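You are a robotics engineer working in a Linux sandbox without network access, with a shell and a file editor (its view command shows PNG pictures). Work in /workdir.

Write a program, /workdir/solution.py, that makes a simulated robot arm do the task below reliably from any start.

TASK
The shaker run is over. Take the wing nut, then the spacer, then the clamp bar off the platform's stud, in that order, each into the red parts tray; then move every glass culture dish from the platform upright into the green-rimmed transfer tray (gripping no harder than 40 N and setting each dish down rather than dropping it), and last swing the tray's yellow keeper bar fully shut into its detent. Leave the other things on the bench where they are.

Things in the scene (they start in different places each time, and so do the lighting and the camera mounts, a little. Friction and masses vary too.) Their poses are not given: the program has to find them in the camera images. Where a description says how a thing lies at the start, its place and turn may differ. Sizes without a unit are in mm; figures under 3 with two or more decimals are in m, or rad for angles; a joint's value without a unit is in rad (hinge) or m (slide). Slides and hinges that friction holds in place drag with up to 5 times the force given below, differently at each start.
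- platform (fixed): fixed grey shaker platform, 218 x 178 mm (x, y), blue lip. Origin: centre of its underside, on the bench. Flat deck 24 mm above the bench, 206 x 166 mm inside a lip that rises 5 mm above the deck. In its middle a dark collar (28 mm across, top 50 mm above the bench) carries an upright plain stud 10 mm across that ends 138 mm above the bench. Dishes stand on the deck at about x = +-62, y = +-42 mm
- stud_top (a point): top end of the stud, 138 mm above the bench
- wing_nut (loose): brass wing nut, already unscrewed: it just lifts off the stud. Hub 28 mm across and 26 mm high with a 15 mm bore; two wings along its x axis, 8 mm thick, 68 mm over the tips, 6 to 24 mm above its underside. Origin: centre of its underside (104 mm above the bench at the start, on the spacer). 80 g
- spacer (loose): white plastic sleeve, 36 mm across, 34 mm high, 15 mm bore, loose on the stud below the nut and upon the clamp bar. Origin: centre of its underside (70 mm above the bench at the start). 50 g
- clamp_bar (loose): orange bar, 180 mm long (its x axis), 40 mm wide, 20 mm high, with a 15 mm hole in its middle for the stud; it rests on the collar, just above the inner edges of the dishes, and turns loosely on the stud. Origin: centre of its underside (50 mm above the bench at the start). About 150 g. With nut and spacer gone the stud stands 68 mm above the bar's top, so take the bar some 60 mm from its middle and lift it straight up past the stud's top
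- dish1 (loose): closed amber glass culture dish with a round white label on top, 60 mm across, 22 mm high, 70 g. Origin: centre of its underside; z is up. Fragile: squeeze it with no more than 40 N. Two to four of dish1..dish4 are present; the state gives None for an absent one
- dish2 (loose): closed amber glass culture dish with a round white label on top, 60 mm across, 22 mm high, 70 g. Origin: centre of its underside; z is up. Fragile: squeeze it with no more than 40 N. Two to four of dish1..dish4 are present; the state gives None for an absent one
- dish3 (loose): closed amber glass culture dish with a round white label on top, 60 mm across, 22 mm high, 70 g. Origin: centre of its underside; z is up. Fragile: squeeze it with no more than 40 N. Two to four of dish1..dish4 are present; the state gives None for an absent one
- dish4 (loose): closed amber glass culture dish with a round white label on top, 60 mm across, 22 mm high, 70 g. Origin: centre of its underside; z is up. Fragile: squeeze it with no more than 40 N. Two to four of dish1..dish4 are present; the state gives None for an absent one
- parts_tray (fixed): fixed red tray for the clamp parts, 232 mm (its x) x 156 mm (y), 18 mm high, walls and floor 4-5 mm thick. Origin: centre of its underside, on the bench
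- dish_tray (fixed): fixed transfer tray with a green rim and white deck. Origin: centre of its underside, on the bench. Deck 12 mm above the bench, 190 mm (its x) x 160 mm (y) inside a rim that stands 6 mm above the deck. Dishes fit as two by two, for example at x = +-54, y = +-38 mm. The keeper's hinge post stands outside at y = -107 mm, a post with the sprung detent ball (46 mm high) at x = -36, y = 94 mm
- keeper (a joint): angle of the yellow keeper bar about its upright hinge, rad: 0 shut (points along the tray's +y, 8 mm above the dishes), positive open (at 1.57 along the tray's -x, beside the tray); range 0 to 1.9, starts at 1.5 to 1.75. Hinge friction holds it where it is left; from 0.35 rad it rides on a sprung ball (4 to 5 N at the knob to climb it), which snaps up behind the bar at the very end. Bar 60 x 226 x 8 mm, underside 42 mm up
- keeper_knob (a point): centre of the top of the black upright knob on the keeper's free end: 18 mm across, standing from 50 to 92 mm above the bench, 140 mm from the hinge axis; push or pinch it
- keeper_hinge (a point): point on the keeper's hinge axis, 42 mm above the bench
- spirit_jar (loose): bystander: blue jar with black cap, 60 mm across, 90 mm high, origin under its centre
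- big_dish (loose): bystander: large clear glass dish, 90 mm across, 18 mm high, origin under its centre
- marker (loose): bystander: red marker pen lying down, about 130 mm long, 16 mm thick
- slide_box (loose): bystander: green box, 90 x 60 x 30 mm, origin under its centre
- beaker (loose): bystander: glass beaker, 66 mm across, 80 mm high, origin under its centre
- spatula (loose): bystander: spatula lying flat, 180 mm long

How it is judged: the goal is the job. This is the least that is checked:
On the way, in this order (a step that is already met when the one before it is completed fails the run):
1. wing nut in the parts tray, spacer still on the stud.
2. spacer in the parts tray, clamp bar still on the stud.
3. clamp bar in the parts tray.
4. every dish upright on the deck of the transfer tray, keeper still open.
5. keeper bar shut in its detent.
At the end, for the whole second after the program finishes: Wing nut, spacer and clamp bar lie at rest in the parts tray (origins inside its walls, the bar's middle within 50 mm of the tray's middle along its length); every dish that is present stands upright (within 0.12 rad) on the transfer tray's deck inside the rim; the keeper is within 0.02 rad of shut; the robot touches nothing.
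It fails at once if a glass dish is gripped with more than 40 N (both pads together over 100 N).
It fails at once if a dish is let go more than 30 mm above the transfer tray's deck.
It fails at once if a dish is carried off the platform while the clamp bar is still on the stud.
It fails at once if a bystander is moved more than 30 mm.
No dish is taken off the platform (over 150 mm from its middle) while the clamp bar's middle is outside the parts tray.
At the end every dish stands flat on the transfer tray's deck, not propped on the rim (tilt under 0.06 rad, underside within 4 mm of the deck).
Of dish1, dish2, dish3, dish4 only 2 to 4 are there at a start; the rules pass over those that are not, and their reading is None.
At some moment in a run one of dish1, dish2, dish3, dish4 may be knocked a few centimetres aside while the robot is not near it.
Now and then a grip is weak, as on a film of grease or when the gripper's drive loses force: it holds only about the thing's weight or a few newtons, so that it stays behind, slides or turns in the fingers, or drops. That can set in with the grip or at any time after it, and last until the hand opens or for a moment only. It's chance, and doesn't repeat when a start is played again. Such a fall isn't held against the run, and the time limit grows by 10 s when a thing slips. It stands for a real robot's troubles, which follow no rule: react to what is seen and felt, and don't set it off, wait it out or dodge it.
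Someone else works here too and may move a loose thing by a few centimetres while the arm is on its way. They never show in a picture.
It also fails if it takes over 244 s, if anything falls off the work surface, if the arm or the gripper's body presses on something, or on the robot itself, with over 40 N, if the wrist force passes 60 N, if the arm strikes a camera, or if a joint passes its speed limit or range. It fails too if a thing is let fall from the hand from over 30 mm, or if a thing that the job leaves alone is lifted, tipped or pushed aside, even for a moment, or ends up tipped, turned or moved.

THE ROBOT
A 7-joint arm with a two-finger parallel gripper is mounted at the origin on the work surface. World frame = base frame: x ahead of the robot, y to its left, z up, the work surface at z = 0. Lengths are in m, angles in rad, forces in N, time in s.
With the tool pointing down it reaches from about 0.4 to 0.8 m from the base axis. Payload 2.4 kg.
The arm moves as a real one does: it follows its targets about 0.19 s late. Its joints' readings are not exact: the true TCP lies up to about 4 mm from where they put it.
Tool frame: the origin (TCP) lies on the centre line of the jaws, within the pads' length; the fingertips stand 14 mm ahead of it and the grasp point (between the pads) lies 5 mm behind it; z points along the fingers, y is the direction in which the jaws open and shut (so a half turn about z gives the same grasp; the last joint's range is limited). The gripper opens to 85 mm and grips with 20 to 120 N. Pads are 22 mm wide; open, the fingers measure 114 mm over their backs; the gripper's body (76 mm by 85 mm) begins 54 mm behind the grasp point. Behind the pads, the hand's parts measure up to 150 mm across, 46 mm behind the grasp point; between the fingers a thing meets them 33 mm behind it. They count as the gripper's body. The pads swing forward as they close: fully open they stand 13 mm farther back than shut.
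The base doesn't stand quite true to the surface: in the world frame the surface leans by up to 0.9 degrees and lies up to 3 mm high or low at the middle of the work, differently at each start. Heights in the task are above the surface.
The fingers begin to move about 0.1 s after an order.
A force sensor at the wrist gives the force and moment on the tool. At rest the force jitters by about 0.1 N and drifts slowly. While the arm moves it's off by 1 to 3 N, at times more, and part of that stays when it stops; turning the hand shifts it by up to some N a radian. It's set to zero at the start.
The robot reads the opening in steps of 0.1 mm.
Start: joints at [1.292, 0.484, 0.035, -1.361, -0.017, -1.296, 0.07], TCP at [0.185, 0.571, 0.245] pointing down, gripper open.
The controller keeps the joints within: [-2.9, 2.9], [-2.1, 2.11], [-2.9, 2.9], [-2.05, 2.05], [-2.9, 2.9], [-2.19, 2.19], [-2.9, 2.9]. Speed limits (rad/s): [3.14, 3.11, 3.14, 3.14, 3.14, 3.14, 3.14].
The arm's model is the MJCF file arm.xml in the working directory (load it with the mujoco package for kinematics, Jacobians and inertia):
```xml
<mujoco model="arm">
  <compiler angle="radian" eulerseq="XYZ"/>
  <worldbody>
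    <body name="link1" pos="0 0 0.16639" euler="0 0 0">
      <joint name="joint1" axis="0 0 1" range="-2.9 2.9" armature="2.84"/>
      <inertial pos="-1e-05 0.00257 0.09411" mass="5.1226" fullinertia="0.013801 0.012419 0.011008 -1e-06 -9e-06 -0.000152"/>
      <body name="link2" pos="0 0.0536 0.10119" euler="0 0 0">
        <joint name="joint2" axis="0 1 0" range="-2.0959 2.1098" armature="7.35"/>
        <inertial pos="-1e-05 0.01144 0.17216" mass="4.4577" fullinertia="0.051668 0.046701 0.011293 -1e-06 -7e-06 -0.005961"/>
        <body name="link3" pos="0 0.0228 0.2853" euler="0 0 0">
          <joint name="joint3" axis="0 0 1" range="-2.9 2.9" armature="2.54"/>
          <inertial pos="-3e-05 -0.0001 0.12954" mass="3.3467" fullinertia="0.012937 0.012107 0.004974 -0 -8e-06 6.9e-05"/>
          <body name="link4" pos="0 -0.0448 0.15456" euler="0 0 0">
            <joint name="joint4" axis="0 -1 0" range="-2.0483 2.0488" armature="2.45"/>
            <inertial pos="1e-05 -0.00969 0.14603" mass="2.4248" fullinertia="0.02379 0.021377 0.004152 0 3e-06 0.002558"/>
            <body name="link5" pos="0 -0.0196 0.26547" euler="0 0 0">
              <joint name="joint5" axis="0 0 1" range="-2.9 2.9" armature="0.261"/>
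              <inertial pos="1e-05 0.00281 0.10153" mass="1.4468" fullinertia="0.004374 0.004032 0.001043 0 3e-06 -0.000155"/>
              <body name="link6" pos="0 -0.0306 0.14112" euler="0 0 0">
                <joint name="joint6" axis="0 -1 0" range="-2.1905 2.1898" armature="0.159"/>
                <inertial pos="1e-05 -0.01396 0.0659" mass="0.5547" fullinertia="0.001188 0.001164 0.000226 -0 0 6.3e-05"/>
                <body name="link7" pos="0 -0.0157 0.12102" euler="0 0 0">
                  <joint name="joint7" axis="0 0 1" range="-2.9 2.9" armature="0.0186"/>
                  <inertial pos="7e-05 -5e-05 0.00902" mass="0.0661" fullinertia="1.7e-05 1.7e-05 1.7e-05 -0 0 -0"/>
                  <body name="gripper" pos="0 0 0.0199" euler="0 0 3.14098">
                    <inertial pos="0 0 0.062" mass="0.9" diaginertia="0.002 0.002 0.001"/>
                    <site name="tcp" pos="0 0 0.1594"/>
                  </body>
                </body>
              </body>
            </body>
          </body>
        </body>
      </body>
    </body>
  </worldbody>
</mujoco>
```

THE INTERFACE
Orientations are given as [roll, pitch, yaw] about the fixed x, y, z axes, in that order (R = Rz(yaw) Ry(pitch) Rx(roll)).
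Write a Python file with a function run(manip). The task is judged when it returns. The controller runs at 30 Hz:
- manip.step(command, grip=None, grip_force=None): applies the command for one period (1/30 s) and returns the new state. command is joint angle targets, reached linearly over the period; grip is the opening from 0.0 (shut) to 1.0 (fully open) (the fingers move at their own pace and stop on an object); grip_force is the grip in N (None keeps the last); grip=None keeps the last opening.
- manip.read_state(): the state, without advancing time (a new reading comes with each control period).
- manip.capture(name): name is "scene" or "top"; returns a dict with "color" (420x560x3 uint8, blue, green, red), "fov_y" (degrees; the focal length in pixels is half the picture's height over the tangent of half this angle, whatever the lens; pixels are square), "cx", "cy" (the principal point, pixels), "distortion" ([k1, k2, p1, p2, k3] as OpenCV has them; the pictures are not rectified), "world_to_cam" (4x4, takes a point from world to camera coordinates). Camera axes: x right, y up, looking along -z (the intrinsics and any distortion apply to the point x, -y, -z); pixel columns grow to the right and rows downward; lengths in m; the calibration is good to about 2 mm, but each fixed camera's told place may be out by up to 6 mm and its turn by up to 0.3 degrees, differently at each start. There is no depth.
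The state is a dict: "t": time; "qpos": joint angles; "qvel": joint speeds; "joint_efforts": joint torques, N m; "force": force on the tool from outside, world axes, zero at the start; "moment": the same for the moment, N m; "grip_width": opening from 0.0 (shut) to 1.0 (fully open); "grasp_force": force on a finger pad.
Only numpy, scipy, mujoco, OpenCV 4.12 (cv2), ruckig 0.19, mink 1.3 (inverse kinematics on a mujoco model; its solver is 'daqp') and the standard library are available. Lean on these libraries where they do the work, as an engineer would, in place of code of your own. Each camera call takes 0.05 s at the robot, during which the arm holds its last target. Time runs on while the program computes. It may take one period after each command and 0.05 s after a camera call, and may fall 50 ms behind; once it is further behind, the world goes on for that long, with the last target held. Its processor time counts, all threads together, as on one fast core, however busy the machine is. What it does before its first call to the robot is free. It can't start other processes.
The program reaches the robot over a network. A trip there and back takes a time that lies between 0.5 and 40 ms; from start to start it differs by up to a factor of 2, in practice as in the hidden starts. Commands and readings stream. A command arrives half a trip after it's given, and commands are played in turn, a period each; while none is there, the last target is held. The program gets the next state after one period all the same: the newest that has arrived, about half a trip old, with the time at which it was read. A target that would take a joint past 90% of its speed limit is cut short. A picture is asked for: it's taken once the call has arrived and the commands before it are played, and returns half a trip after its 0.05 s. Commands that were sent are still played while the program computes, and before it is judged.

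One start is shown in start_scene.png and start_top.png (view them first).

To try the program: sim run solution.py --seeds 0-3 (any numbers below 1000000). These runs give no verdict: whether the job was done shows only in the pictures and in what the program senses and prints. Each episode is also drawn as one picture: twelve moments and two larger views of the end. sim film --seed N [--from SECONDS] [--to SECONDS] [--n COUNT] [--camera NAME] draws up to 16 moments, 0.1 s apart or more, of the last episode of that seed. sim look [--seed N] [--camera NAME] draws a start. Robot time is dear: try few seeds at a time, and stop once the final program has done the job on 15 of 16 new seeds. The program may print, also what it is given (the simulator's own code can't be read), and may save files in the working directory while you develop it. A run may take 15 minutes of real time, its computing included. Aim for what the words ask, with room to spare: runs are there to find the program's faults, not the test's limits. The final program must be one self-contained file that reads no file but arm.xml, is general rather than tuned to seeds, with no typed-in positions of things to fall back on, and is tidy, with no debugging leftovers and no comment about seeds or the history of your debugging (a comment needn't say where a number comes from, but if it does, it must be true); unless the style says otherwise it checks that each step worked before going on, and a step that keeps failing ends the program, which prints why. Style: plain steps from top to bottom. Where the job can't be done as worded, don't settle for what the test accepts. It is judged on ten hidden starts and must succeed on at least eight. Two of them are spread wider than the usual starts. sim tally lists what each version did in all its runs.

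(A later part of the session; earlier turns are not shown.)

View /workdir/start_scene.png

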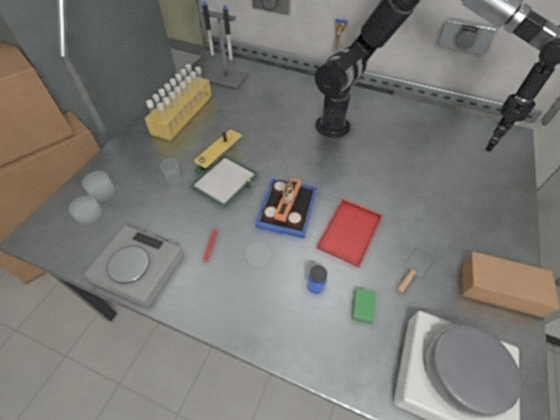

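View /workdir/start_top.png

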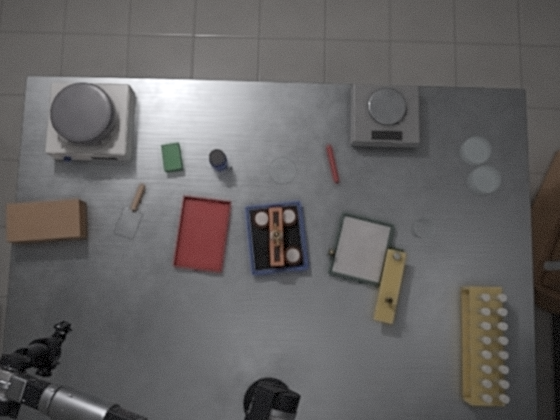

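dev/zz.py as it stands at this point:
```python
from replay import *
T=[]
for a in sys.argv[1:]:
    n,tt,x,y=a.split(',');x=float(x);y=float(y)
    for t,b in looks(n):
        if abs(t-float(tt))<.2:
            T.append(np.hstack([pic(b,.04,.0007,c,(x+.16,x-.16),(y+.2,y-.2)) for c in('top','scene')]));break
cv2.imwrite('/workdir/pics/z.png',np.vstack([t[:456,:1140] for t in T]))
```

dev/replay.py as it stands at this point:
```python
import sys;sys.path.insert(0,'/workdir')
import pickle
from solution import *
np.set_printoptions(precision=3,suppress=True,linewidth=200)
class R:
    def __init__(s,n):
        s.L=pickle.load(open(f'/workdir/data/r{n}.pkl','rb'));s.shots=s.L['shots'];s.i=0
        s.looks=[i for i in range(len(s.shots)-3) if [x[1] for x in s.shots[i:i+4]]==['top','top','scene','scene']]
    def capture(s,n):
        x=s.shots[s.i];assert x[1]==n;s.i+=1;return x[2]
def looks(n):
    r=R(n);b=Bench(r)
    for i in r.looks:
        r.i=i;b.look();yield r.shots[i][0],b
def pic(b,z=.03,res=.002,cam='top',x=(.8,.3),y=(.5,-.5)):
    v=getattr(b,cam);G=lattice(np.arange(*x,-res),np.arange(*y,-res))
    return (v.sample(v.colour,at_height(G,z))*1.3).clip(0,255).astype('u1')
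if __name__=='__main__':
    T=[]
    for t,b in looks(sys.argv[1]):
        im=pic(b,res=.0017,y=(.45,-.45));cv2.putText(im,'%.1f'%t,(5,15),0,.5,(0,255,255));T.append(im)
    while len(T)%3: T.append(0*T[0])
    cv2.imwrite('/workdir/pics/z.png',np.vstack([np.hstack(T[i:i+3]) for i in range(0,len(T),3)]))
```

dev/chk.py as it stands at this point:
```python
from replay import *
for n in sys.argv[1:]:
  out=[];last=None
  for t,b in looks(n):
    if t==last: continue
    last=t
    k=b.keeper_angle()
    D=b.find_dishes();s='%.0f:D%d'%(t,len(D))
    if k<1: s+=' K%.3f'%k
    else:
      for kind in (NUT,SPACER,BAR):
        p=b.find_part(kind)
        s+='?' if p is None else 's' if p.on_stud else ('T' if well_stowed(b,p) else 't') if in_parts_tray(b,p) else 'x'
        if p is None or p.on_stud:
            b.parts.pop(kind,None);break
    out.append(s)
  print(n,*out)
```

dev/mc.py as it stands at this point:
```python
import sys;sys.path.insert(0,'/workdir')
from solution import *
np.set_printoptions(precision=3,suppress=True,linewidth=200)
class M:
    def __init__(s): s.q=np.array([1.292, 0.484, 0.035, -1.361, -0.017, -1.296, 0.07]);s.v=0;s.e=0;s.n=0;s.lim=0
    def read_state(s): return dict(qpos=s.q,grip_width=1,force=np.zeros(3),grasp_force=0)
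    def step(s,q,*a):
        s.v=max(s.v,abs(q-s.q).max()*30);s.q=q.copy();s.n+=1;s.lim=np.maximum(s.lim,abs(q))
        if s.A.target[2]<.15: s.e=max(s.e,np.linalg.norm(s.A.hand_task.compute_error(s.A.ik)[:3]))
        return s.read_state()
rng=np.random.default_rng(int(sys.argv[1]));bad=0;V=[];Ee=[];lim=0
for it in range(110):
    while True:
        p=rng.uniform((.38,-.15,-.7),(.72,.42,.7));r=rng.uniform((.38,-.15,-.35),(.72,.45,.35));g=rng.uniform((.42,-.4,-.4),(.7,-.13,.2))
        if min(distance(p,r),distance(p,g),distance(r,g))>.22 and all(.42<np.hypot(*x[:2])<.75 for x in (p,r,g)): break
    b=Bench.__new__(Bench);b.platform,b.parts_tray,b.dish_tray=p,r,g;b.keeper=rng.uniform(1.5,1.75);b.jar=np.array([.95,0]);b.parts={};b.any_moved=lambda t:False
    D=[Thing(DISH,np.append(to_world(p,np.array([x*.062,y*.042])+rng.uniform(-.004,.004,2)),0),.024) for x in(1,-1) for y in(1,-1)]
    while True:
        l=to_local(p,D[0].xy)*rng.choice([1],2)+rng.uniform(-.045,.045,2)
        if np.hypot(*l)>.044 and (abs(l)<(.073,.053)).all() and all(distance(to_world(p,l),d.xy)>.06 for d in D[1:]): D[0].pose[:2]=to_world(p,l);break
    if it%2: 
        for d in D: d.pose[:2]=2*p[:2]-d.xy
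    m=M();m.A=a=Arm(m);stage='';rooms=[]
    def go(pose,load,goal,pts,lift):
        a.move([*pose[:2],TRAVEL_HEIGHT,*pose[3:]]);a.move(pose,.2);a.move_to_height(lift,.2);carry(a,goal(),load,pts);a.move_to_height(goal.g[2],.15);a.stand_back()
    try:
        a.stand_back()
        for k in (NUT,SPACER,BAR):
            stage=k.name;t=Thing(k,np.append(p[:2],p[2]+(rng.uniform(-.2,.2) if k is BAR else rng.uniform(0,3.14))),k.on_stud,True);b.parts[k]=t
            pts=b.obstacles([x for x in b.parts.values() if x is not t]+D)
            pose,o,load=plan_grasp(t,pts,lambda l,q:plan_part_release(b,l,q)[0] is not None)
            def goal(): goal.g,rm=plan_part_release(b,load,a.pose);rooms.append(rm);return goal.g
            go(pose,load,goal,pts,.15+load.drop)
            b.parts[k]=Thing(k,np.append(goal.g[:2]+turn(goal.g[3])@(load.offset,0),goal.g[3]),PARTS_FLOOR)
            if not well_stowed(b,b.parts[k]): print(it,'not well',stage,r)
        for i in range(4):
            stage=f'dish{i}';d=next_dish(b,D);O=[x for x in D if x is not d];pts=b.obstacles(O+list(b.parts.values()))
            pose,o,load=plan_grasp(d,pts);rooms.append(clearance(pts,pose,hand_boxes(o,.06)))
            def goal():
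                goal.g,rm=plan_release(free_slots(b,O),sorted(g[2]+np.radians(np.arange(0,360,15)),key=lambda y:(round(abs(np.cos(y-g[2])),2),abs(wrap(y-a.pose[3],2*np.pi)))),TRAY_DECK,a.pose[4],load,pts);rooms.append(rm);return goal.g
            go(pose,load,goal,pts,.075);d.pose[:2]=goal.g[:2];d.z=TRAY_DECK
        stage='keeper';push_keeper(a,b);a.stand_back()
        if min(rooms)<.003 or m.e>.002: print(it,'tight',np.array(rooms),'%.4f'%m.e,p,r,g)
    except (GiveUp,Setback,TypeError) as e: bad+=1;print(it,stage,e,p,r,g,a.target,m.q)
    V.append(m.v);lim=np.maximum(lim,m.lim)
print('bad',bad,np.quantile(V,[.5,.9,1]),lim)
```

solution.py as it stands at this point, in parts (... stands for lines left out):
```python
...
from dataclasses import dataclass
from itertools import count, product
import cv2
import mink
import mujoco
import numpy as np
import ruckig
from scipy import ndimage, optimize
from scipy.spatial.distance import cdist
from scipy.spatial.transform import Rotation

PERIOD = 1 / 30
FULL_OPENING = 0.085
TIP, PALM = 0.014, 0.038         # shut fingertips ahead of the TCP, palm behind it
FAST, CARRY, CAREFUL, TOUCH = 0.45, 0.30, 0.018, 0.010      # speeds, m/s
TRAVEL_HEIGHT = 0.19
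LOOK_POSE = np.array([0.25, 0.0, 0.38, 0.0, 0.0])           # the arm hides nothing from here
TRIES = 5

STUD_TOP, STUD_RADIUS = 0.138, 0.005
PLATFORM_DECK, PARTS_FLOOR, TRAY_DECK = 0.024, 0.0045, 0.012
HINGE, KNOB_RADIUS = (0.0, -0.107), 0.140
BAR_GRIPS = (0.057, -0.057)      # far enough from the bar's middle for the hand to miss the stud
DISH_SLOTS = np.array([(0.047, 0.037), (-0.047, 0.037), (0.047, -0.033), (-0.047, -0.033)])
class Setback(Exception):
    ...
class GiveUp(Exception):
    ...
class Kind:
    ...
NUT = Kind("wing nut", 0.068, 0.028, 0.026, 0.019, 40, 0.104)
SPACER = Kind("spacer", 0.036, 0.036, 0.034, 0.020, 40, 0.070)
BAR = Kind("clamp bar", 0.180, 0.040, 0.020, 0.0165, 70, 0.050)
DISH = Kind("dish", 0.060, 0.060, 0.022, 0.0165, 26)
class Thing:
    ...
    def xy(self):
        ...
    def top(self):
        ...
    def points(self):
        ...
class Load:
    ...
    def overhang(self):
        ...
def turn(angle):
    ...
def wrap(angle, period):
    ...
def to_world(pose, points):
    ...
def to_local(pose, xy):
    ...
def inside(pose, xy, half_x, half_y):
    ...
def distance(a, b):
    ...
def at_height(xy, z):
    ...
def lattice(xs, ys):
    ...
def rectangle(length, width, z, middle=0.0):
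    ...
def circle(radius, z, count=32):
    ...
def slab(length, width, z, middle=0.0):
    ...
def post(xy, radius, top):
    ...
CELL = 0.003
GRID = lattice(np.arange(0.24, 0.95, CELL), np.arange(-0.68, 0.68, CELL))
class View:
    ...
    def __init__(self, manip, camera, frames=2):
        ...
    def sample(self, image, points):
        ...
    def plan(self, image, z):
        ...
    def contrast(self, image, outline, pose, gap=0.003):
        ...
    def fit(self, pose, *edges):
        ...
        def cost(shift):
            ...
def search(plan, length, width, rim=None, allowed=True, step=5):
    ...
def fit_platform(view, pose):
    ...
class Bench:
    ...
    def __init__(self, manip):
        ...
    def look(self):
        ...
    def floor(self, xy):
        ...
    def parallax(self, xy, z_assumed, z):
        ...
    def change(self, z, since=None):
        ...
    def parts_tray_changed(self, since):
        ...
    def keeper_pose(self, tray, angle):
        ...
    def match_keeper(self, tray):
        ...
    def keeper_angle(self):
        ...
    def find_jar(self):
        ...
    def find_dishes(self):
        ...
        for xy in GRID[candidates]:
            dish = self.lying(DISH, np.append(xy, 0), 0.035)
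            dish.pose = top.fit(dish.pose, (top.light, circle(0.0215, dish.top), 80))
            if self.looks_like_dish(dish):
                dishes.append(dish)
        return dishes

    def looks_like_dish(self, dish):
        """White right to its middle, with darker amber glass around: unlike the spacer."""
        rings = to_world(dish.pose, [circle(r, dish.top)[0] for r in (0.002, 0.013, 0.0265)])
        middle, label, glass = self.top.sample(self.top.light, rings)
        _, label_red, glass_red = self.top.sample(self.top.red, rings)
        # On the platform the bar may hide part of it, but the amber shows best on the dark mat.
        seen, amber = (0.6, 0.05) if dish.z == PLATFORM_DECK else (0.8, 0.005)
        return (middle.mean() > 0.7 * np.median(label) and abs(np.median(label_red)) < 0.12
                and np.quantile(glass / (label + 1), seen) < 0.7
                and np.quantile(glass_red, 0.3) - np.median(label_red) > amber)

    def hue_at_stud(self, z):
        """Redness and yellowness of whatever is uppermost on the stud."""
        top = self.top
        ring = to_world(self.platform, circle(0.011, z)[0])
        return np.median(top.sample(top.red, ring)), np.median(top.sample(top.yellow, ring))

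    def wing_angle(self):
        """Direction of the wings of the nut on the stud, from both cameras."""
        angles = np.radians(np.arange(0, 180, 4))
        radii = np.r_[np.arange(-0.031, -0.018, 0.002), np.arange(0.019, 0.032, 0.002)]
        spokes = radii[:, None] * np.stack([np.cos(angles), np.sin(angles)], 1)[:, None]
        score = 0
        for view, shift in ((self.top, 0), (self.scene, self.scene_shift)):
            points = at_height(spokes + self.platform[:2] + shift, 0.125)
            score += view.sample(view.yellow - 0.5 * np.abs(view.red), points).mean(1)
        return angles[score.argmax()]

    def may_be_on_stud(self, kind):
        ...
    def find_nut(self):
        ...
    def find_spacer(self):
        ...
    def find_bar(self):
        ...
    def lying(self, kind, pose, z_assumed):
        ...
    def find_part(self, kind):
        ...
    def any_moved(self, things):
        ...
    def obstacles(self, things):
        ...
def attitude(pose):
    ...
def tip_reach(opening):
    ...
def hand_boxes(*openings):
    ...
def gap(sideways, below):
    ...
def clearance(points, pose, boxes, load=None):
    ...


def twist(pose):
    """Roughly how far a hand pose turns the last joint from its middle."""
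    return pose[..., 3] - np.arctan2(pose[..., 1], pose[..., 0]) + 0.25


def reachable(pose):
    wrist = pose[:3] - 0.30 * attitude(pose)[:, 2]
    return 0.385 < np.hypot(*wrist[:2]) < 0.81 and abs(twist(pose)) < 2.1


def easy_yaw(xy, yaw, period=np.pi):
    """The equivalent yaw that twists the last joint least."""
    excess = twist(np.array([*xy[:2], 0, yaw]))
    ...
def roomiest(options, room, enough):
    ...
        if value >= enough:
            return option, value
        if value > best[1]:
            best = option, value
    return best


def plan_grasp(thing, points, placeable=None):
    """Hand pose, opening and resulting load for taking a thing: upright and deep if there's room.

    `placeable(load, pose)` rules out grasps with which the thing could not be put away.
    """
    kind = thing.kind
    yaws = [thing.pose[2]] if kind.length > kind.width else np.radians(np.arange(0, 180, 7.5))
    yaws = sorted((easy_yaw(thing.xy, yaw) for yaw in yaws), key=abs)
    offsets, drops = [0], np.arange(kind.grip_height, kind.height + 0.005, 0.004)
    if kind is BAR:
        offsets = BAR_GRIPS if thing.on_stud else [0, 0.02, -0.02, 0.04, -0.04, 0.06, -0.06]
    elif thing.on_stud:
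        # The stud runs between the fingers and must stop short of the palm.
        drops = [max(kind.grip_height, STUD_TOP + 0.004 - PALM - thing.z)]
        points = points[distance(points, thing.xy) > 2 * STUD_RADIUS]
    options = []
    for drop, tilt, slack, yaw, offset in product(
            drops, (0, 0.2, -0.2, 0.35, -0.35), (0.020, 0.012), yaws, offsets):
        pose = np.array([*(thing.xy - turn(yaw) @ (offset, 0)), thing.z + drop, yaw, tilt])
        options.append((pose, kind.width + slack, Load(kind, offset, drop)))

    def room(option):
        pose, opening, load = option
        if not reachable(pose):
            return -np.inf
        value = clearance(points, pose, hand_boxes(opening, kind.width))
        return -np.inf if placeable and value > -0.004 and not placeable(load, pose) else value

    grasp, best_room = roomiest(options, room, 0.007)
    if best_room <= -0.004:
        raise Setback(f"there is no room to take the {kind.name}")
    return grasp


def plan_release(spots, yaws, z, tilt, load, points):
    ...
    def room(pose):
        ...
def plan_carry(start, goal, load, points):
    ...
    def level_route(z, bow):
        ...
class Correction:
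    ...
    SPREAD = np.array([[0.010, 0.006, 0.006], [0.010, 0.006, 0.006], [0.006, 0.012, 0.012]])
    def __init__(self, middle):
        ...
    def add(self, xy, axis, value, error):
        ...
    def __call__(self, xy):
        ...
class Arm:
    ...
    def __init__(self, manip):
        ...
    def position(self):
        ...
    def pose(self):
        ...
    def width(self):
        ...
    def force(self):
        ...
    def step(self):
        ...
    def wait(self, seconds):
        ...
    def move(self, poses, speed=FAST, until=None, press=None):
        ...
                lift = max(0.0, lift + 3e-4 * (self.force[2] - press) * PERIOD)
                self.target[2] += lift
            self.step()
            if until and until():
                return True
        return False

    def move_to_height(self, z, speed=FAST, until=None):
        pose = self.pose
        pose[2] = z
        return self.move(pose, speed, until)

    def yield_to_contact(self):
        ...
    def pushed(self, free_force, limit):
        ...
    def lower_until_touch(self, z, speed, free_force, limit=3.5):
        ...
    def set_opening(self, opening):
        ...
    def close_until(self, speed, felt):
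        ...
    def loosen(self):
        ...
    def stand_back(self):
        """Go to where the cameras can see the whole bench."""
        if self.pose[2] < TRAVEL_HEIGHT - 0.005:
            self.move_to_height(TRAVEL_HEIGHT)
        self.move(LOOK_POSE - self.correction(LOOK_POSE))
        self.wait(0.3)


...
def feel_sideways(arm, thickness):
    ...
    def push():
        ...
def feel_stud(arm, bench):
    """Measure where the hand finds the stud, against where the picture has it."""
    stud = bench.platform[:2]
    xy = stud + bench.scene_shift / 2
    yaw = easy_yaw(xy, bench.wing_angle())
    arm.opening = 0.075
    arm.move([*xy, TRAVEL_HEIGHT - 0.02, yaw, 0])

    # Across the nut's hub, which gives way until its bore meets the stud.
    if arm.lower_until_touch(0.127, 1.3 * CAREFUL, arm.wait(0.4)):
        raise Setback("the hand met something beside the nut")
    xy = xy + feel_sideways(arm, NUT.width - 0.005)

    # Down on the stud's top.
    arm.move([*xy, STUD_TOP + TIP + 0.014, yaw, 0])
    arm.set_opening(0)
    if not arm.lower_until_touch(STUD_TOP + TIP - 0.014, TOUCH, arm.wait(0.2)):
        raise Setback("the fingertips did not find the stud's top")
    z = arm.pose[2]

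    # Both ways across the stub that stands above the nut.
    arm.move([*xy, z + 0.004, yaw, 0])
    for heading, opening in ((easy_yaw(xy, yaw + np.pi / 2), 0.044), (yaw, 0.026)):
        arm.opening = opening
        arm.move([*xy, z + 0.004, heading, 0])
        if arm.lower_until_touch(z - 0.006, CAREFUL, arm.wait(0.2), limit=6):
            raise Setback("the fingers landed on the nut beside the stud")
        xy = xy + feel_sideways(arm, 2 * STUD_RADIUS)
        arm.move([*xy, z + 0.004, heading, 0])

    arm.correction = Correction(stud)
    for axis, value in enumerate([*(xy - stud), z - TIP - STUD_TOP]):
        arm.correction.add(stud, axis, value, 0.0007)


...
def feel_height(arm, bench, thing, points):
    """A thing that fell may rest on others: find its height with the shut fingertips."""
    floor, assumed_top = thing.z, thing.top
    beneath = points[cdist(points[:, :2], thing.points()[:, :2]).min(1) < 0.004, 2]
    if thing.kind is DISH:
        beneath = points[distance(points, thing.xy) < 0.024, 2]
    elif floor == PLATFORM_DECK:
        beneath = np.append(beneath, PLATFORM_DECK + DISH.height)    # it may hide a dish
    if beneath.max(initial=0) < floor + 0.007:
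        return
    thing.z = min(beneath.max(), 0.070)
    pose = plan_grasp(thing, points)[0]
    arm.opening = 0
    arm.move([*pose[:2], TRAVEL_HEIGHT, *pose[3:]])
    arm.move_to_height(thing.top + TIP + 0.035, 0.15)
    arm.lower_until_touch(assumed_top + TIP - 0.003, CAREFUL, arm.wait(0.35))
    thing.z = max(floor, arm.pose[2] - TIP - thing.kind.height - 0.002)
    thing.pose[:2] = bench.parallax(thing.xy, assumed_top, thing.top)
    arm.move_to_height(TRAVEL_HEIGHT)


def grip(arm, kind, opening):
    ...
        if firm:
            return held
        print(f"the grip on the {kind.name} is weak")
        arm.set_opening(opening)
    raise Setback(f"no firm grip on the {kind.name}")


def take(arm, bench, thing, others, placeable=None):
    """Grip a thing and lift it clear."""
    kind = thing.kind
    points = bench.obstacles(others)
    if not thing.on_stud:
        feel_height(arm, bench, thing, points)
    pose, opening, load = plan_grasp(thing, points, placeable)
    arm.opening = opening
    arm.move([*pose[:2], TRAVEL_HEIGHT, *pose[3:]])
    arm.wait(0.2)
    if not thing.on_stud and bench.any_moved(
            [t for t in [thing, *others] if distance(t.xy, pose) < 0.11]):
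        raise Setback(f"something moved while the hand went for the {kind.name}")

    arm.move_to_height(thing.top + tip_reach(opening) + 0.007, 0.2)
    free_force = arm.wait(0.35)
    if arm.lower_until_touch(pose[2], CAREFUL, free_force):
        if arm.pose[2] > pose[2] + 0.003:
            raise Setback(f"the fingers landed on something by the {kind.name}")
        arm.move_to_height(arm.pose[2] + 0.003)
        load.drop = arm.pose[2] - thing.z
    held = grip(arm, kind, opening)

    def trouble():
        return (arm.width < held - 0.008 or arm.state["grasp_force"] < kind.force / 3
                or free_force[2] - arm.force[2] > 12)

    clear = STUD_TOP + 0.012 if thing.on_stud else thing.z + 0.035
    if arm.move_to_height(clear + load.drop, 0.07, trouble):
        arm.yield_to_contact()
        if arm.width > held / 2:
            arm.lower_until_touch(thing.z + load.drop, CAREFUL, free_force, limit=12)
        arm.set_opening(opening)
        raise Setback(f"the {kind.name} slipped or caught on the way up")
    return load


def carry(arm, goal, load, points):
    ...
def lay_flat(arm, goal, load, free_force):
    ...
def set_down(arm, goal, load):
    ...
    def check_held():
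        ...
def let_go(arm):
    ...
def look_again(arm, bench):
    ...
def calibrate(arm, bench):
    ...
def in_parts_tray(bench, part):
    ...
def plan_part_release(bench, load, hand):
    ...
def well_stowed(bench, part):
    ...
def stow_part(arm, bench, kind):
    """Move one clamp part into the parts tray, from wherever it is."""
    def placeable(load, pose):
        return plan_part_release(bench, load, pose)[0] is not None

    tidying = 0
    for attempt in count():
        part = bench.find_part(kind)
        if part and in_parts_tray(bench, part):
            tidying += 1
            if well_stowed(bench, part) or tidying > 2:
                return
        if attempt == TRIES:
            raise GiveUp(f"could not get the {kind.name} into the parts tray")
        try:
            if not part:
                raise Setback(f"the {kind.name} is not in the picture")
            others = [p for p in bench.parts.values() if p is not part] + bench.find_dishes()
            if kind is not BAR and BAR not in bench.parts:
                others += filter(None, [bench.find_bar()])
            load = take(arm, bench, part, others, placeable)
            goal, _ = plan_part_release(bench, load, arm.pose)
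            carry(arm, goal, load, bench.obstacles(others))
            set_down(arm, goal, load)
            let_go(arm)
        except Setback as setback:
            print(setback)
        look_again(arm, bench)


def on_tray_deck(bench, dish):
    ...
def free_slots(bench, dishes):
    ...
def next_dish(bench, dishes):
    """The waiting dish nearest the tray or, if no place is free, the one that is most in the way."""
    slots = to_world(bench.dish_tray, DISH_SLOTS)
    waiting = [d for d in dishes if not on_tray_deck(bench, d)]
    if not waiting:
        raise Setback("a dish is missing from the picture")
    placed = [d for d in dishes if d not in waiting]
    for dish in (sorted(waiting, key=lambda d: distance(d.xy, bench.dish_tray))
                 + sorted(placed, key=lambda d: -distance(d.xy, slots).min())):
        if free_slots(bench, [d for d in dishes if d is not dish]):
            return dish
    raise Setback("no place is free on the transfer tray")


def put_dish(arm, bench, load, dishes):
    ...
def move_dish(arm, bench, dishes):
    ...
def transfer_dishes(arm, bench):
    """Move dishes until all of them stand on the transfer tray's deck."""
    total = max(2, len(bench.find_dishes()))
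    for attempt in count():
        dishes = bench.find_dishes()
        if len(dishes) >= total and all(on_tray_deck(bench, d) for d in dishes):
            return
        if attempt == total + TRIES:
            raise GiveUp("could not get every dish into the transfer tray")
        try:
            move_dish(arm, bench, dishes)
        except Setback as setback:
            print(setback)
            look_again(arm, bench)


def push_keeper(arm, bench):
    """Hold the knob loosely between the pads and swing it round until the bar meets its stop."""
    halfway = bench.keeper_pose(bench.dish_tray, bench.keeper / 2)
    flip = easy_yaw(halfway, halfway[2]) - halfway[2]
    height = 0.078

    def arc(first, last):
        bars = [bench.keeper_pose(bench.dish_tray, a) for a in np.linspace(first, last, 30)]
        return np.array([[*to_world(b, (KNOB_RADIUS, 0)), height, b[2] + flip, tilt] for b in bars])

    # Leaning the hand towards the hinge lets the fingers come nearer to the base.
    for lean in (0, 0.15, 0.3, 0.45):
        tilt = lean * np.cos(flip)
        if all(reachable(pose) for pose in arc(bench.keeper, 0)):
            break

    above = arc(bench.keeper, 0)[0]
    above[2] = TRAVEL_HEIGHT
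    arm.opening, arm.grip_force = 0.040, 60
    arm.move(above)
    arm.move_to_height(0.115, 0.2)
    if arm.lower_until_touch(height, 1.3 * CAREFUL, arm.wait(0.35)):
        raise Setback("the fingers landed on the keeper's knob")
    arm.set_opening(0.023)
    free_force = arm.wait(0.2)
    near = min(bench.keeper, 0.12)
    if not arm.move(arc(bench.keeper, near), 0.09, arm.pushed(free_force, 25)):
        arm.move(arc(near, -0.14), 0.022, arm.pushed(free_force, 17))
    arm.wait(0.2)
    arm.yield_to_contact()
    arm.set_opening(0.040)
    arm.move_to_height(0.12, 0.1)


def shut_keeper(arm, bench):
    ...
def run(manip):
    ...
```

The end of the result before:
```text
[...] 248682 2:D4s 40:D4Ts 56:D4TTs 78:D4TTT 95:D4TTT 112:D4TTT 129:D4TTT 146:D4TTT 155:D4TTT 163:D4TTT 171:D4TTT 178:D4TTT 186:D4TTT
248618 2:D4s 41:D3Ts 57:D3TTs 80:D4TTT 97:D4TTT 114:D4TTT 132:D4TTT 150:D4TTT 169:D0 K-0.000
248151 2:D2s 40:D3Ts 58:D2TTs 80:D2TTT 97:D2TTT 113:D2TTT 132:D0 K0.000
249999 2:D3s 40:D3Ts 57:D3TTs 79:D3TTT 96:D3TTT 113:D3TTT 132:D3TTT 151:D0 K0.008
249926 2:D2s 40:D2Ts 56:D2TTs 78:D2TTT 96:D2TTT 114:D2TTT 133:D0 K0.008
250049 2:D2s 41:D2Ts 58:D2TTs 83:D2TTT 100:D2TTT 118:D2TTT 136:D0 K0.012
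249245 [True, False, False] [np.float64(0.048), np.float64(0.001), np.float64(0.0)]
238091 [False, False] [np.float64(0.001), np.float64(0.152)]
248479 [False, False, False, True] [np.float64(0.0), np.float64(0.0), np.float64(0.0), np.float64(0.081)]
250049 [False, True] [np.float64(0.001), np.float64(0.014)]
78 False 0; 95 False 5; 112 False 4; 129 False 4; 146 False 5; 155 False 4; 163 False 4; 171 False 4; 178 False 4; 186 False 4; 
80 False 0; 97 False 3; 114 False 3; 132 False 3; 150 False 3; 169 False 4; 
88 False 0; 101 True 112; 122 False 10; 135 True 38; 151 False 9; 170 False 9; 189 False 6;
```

```bash
cd /workdir; python - <<'E'
exec(open('dev/ed.py').read())
rep('''def plan_grasp(thing, points, placeable=None):''','''def plan_grasp(thing, points, room_after=None):''')
rep("`placeable(load, pose)` rules out grasps with which the thing could not be put away.","`room_after(load, pose)` tells how much room a grasp leaves where the thing is to go.")
rep('''        return -np.inf if placeable and value > -0.004 and not placeable(load, pose) else value
''','''        if room_after and value > -0.004:
            value = min(value, room_after(load, pose))
        return value
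''')
rep("others, placeable=None):","others, room_after=None):")
rep("points, placeable)","points, room_after)")
rep("others, placeable)","others, room_after)")
rep('''    def placeable(load, pose):
        return plan_part_release(bench, load, pose)[0] is not None
''','''    def room_after(load, pose):
        goal, room = plan_part_release(bench, load, pose)
        # A part is set down by touch, so a tight place is poor but not ruled out.
        return -np.inf if goal is None else max(room + 0.005, room / 20)
''')
rep('''    def move_to_height(''','''    def fly(self, pose):
        """A move high over the bench, bowed upwards where the elbow could not fold far enough."""
        route = np.linspace(self.pose, pose, 13)[1:]
        for step in route[:-1]:
            x, y, z = wrist(step)
            step[2] += max(0, SHOULDER + np.sqrt(max(0, 0.44 ** 2 - x ** 2 - y ** 2)) - z)
        self.move(route)

    def move_to_height(''')
rep('''def reachable(pose):
    wrist = pose[:3] - 0.30 * attitude(pose)[:, 2]
    return 0.385 < np.hypot(*wrist[:2]) < 0.81''','''def wrist(pose):
    return pose[:3] - 0.30 * attitude(pose)[:, 2]


def reachable(pose):
    return 0.385 < np.hypot(*wrist(pose)[:2]) < 0.81''')
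rep("FAST, CARRY","SHOULDER = 0.268                 # height of the second joint\nFAST, CARRY")
rep("self.move(LOOK_POSE - ","self.fly(LOOK_POSE - ")
rep("arm.move([*xy, TRAVEL_HEIGHT - 0.02, yaw, 0])","arm.fly([*xy, TRAVEL_HEIGHT - 0.02, yaw, 0])")
s=s.replace("arm.move([*pose[:2], TRAVEL_HEIGHT, *pose[3:]])","arm.fly([*pose[:2], TRAVEL_HEIGHT, *pose[3:]])")
rep("arm.move(above)","arm.fly(above)")
save()
E
sed -i 's/a.move(\[\*pose\[:2\],TRAVEL/a.fly([*pose[:2],TRAVEL/; s/lambda l,q:plan_part_release(b,l,q)\[0\] is not None/lambda l,q:(lambda g,r:-np.inf if g is None else max(r+.005,r\/20))(*plan_part_release(b,l,q))/' dev/mc.py
for i in 0 1 2; do python dev/mc.py $i & done; wait; python dev/zz.py 248479,2.4,.5,.3 248479,77,.5,.3;python dev/replay.py 248479
```

View /workdir/pics/z.png

```text
39 keeper the arm cannot reach where it has to go [ 0.681 -0.052  0.126] [ 0.382  0.357 -0.061] [ 0.481 -0.145 -0.349] [ 0.308 -0.188  0.307 -0.312 -0.424] [ 0.43  -0.375 -0.635 -2.018 -0.289 -1.036  0.192]
71 keeper the arm cannot reach where it has to go [ 0.534  0.067 -0.13 ] [0.527 0.445 0.214] [ 0.431 -0.236 -0.393] [ 0.263 -0.261  0.281 -0.423 -0.429] [ 0.192 -0.29  -0.735 -2.018 -0.156 -0.941 -0.077]
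95 keeper the arm cannot reach where it has to go [ 0.493  0.033 -0.141] [ 0.56   0.324 -0.071] [ 0.428 -0.214 -0.399] [ 0.255 -0.251  0.288 -0.335 -0.428] [ 0.067 -0.311 -0.657 -2.018 -0.083 -0.979 -0.239]
96 keeper the arm cannot reach where it has to go [ 0.712 -0.113  0.048] [ 0.535  0.025 -0.263] [ 0.442 -0.179 -0.295] [ 0.279 -0.22   0.305 -0.338 -0.425] [ 0.161 -0.352 -0.581 -2.018 -0.168 -1.019 -0.036]
105 keeper the arm cannot reach where it has to go [ 0.59   0.019 -0.102] [ 0.662  0.287 -0.241] [ 0.454 -0.176 -0.191] [ 0.294 -0.276  0.078 -0.036 -0.45 ] [-0.097  1.218 -1.434 -2.018  1.684 -1.524 -2.091]
107 tight [ 0.008  0.013  0.009  0.008  0.008 -0.002  0.013  0.008  0.008  0.009  0.008] 0.0002 [ 0.425  0.05  -0.418] [ 0.703  0.171 -0.154] [ 0.426 -0.251 -0.076]
bad 5 [1.648 1.832 2.5  ] [1.647 2.074 2.295 2.018 2.214 2.161 2.196]
0 keeper the arm cannot reach where it has to go [ 0.683 -0.021  0.172] [0.409 0.35  0.201] [ 0.487 -0.163 -0.365] [ 0.314 -0.203  0.296 -0.333 -0.426] [ 0.399 -0.318 -0.676 -2.018 -0.247 -0.975  0.134]
21 keeper the arm cannot reach where it has to go [0.415 0.418 0.216] [ 0.537  0.19  -0.331] [ 0.487 -0.137 -0.351] [ 0.317 -0.174  0.31  -0.364 -0.424] [ 0.469 -0.37  -0.602 -2.018 -0.329 -1.053  0.328]
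23 tight [0.008 0.013 0.009 0.008 0.008 0.008 0.008 0.001 0.01  0.008 0.008] 0.0007 [ 0.432  0.031 -0.626] [0.719 0.104 0.125] [ 0.5   -0.362 -0.284]
60 keeper the arm cannot reach where it has to go [ 0.638  0.258 -0.229] [0.465 0.429 0.111] [ 0.449 -0.193 -0.382] [ 0.274 -0.238  0.29  -0.283 -0.427] [ 0.132 -0.304 -0.656 -2.018 -0.088 -0.97  -0.222]
64 keeper the arm cannot reach where it has to go [ 0.462  0.306 -0.568] [0.642 0.116 0.213] [ 0.424 -0.197 -0.153] [ 0.268 -0.293  0.078 -0.071 -0.45 ] [-0.189  1.208 -1.424 -2.018  1.665 -1.534 -2.145]
77 tight [0.008 0.013 0.009 0.007 0.008 0.008 0.008 0.002 0.008 0.008 0.008] 0.0002 [ 0.419  0.134 -0.55 ] [0.414 0.387 0.062] [ 0.627 -0.36  -0.365]
95 keeper the arm cannot reach where it has to go [0.571 0.026 0.66 ] [ 0.406  0.377 -0.094] [ 0.431 -0.172 -0.339] [ 0.266 -0.204  0.331 -0.378 -0.421] [ 0.242 -0.464 -0.523 -2.018 -0.282 -1.135  0.163]
bad 5 [1.644 1.846 2.5  ] [1.647 1.283 1.475 2.018 1.708 1.767 2.254]
5 tight [0.008 0.013 0.009 0.008 0.008 0.002 0.008 0.008 0.008 0.008 0.008] 0.0004 [ 0.438  0.182 -0.416] [0.566 0.42  0.255] [ 0.489 -0.153 -0.16 ]
63 keeper the arm cannot reach where it has to go [0.423 0.116 0.523] [ 0.66   0.013 -0.317] [ 0.477 -0.139 -0.275] [ 0.308 -0.206  0.282 -0.172 -0.428] [ 0.293 -0.272 -0.7   -2.018 -0.079 -0.935 -0.22 ]
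79 dish1 there is no room to take the dish [ 0.38   0.188 -0.511] [ 0.596  0.271 -0.22 ] [ 0.489 -0.389 -0.382] [0.25 0.   0.38 0.   0.  ] [ 0.68  -0.363 -0.341 -1.892 -0.119 -1.593  0.358]
84 keeper the arm cannot reach where it has to go [ 0.431  0.389 -0.468] [ 0.579  0.081 -0.241] [ 0.433 -0.211 -0.397] [ 0.257 -0.26   0.268 -0.264 -0.432] [ 0.096 -0.236 -0.764 -2.018  0.019 -0.918 -0.431]
92 keeper the arm cannot reach where it has to go [ 0.703 -0.032 -0.413] [0.687 0.212 0.021] [ 0.45  -0.174 -0.306] [ 0.284 -0.213  0.313 -0.341 -0.423] [ 0.247 -0.385 -0.585 -2.018 -0.228 -1.047  0.064]
93 keeper the arm cannot reach where it has to go [ 0.654 -0.02  -0.064] [0.504 0.226 0.131] [ 0.426 -0.156  0.054] [ 0.292 -0.268  0.078  0.033 -0.45 ] [-0.105  1.202 -1.418 -2.018  1.658 -1.534 -2.162]
108 keeper the arm cannot reach where it has to go [0.411 0.227 0.564] [ 0.661 -0.059 -0.299] [ 0.423 -0.15   0.175] [ 0.302 -0.26   0.078  0.034 -0.45 ] [-0.071  1.278 -1.473 -2.018  1.709 -1.604 -2.132]
bad 6 [1.628 1.832 2.5  ] [1.647 1.278 1.473 2.018 1.709 1.791 2.492]
```

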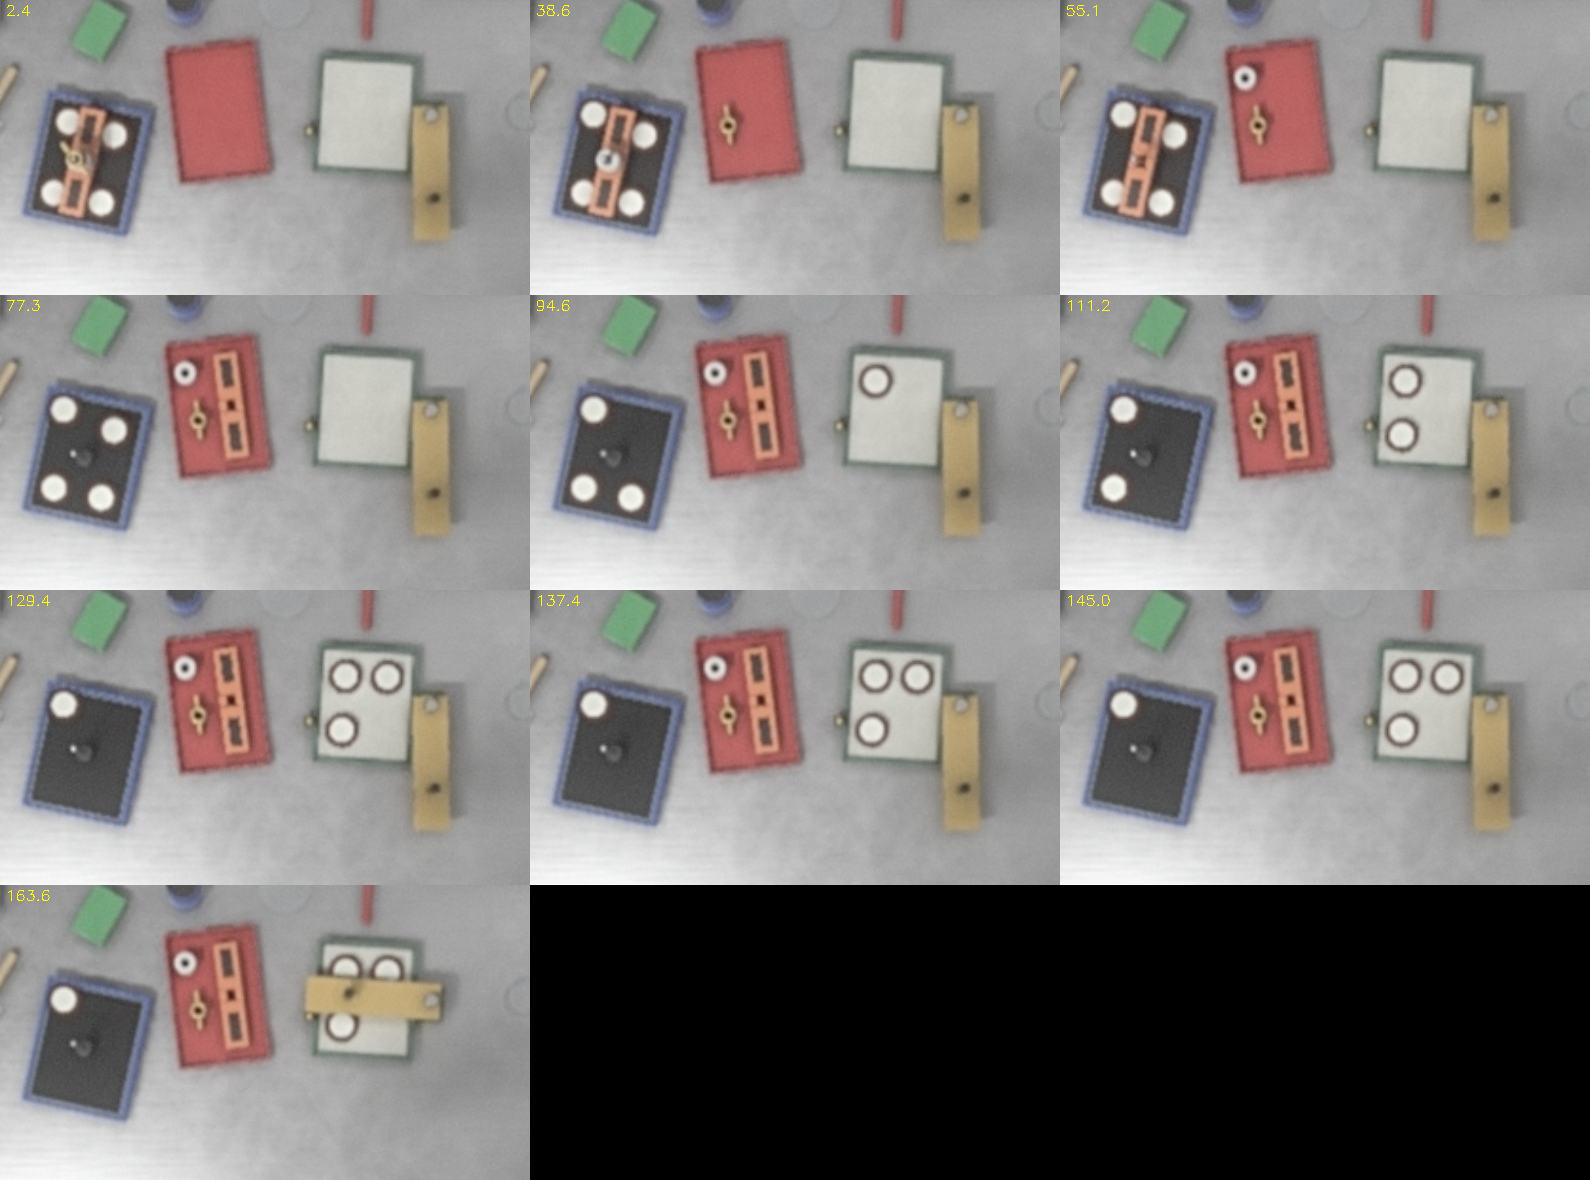

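```bash
cd /workdir; python - <<'E'
exec(open('dev/ed.py').read())
rep("tilt = lean * np.cos(flip)","tilt = -lean * np.cos(flip)")
between('''    def looks_like_dish''','''    def hue_at_stud''','''    def looks_like_dish(self, dish):
        """White right to its middle, with darker glass around."""
        radii = (0.002, 0.013, 0.0215, 0.0265)
        rings = to_world(dish.pose, [circle(r, dish.top)[0] for r in radii])
        middle, label, edge, glass = self.top.sample(self.top.light, rings) + 1
        _, label_red, _, glass_red = self.top.sample(self.top.red, rings)
        on_platform = dish.z == PLATFORM_DECK
        if (middle.mean() < 0.7 * np.median(label) or abs(np.median(label_red)) > 0.12
                or np.quantile(glass / label, 0.6 if on_platform else 0.75) > 0.7):
            return False
        if on_platform and self.may_be_on_stud(BAR):
            # A fallen spacer on its side is neither round nor ringed with amber.
            amber = np.quantile(glass_red, 0.3) - np.median(label_red)
            return np.std(edge / label) < 0.11 or amber > 0.05
        return True

    def platform_is_bare(self):
        """No bright patch is left on the dark mat."""
        light = self.top.plan(self.top.light, PLATFORM_DECK + DISH.height)
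        spots = ndimage.gaussian_filter(light, 2.5) - ndimage.gaussian_filter(light, 8)
        mat = inside(self.platform, GRID, 0.078, 0.058) & (distance(GRID, self.platform) > 0.035)
        return spots[mat].max() < 25

''')
rep('''        if len(dishes) >= total and all(on_tray_deck(bench, d) for d in dishes):
''','''        if (len(dishes) >= total and all(on_tray_deck(bench, d) for d in dishes)
                and bench.platform_is_bare()):
''')
rep('"a dish is missing from the picture"','"not every dish can be made out in the picture"')
save()
E
cat > dev/chk.py <<'E'
from replay import *
for n in sys.argv[1:]:
  out=[];last=None
  for t,b in looks(n):
    if t==last: continue
    last=t
    k=b.keeper_angle();s=''
    if k<1: s+=' K%.3f'%k
    else:
      for kind in (NUT,SPACER,BAR):
        p=b.find_part(kind)
        s+='?' if p is None else 's' if p.on_stud else ('T' if well_stowed(b,p) else 't') if in_parts_tray(b,p) else 'x'
        if p is None or p.on_stud:
            b.parts.pop(kind,None);break
      D=b.find_dishes();s='%d/%d'%(sum(on_tray_deck(b,d) for d in D),len(D))+s
      light=b.top.plan(b.top.light,.046);sp=ndimage.gaussian_filter(light, 2.5) - ndimage.gaussian_filter(light, 8)
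      if 'TTT' in s: s+='(%.0f)'%sp[inside(b.platform, GRID, 0.078, 0.058) & (distance(GRID, b.platform) > 0.035)].max()
    out.append(s)
  print(n,*out)
E
python dev/chk.py 229223 231104 230925 230800 230850 232554 232758 238091 239822 245013 246950 248479 248682 248618 248151 249999 249926 250049 249245 &
for i in 0 1 2; do python dev/mc.py $i & done; wait
```

```text
5 tight [0.008 0.013 0.009 0.008 0.008 0.002 0.008 0.008 0.008 0.008 0.008] 0.0004 [ 0.438  0.182 -0.416] [0.566 0.42  0.255] [ 0.489 -0.153 -0.16 ]
79 dish1 there is no room to take the dish [ 0.38   0.188 -0.511] [ 0.596  0.271 -0.22 ] [ 0.489 -0.389 -0.382] [0.25 0.   0.38 0.   0.  ] [ 0.68  -0.363 -0.341 -1.892 -0.119 -1.593  0.358]
bad 1 [1.627 1.789 2.179] [1.647 1.209 1.008 2.018 0.984 1.791 2.492]
23 tight [0.008 0.013 0.009 0.008 0.008 0.008 0.008 0.001 0.01  0.008 0.008] 0.0007 [ 0.432  0.031 -0.626] [0.719 0.104 0.125] [ 0.5   -0.362 -0.284]
77 tight [0.008 0.013 0.009 0.007 0.008 0.008 0.008 0.002 0.008 0.008 0.008] 0.0002 [ 0.419  0.134 -0.55 ] [0.414 0.387 0.062] [ 0.627 -0.36  -0.365]
bad 0 [1.644 1.743 2.484] [1.647 1.207 1.176 2.018 1.208 1.767 2.227]
96 tight [0.008 0.013 0.001 0.009 0.008 0.008 0.008 0.008 0.008 0.008 0.008] 0.0003 [ 0.712 -0.113  0.048] [ 0.535  0.025 -0.263] [ 0.442 -0.179 -0.295]
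107 tight [ 0.008  0.013  0.009  0.008  0.008 -0.002  0.013  0.008  0.008  0.009  0.008] 0.0002 [ 0.425  0.05  -0.418] [ 0.703  0.171 -0.154] [ 0.426 -0.251 -0.076]
bad 0 [1.648 1.771 2.5  ] [1.647 2.074 2.295 2.018 2.214 2.161 2.196]
229223 0/3s 0/3Ts 0/3TTs 0/3TTT(73) 1/3TTT(73) 2/3TTT(69) 3/3TTT(3)  K0.005
231104 0/4s 0/3Ts 0/3TTs 0/4TTT(80) 1/4TTT(80) 2/4TTT(81) 3/4TTT(81) 4/4TTT(-0) 4/4TTT(-0)
230925 0/3s 0/3Ts 0/3TTs 0/3TTT(72) 1/3TTT(68) 2/3TTT(68) 3/3TTT(4)  K0.002
230800 0/2s 0/1Ts 0/1Ts 0/1TTs 0/2TTT(80) 1/2TTT(80) 2/2TTT(2)  K-0.005
230850 0/3s 0/3Ts 0/3TTs 0/3TTT(77) 1/3TTT(78) 2/3TTT(77) 3/3TTT(1)  K-0.008
232554 0/2s 0/2Ts 0/2Ts 0/1TTs 0/2TTT(71) 1/2TTT(71) 2/2TTT(1)  K-0.003
232758 0/3s 0/3Ts 0/3TTs 0/3TTT(66) 0/3TTT(66) 0/3TTT(66) 1/3TTT(67) 2/3TTT(66) 3/3TTT(0)
238091 0/2s 0/2xs 0/1Ts 0/1Tts 0/1tTs 0/2TTT(70) 0/2TTT(67) 1/2TTT(67) 2/2TTT(1)  K-0.005
239822 0/3s 0/3Ts 0/3Txs 0/3Txs 0/3Txs 0/3Txs 0/3Txs
245013 0/3s 0/3Ts 0/3Txs 0/3TTs 0/3TTx 0/3TTT(70) 0/3TTT(67) 1/3TTT(67) 2/3TTT(67) 3/3TTT(4)  K0.003
246950 0/3s 0/3Ts 0/3TTs 0/3TTT(78) 0/2TTT(77) 1/3TTT(78) 1/3TTT(77) 2/3TTT(77) 3/3TTT(1)  K-0.009
248479 0/4s 0/4Ts 0/4TTs 0/4TTT(73) 1/4TTT(71) 2/4TTT(70) 3/4TTT(66) 3/4TTT(66) 3/4TTT(66)  K-0.000
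248682 0/4s 0/4Ts 0/4TTs 0/4TTT(72) 1/4TTT(72) 2/4TTT(71) 3/4TTT(71) 4/4TTT(-0) 4/4TTT(-0) 4/4TTT(-0) 4/4TTT(-0) 4/4TTT(-0) 4/4TTT(-0)
248618 0/4s 0/3Ts 0/3TTs 0/4TTT(61) 1/4TTT(61) 2/4TTT(62) 3/4TTT(60) 4/4TTT(0)  K-0.000
248151 0/2s 0/3Ts 0/2TTs 0/2TTT(76) 1/2TTT(77) 2/2TTT(0)  K0.000
249999 0/3s 0/3Ts 0/3TTs 0/3TTT(78) 1/3TTT(73) 2/3TTT(69) 3/3TTT(5)  K0.008
249926 0/2s 0/2Ts 0/2TTs 0/2TTT(71) 1/2TTT(70) 2/2TTT(-0)  K0.008
250049 0/2s 0/2Ts 0/2TTs 0/3TTT(75) 1/3TTT(73) 2/2TTT(0)  K0.012
249245 0/3s 0/3Ts 0/3TTs 0/3TTT(68) 1/3TTT(68)
```

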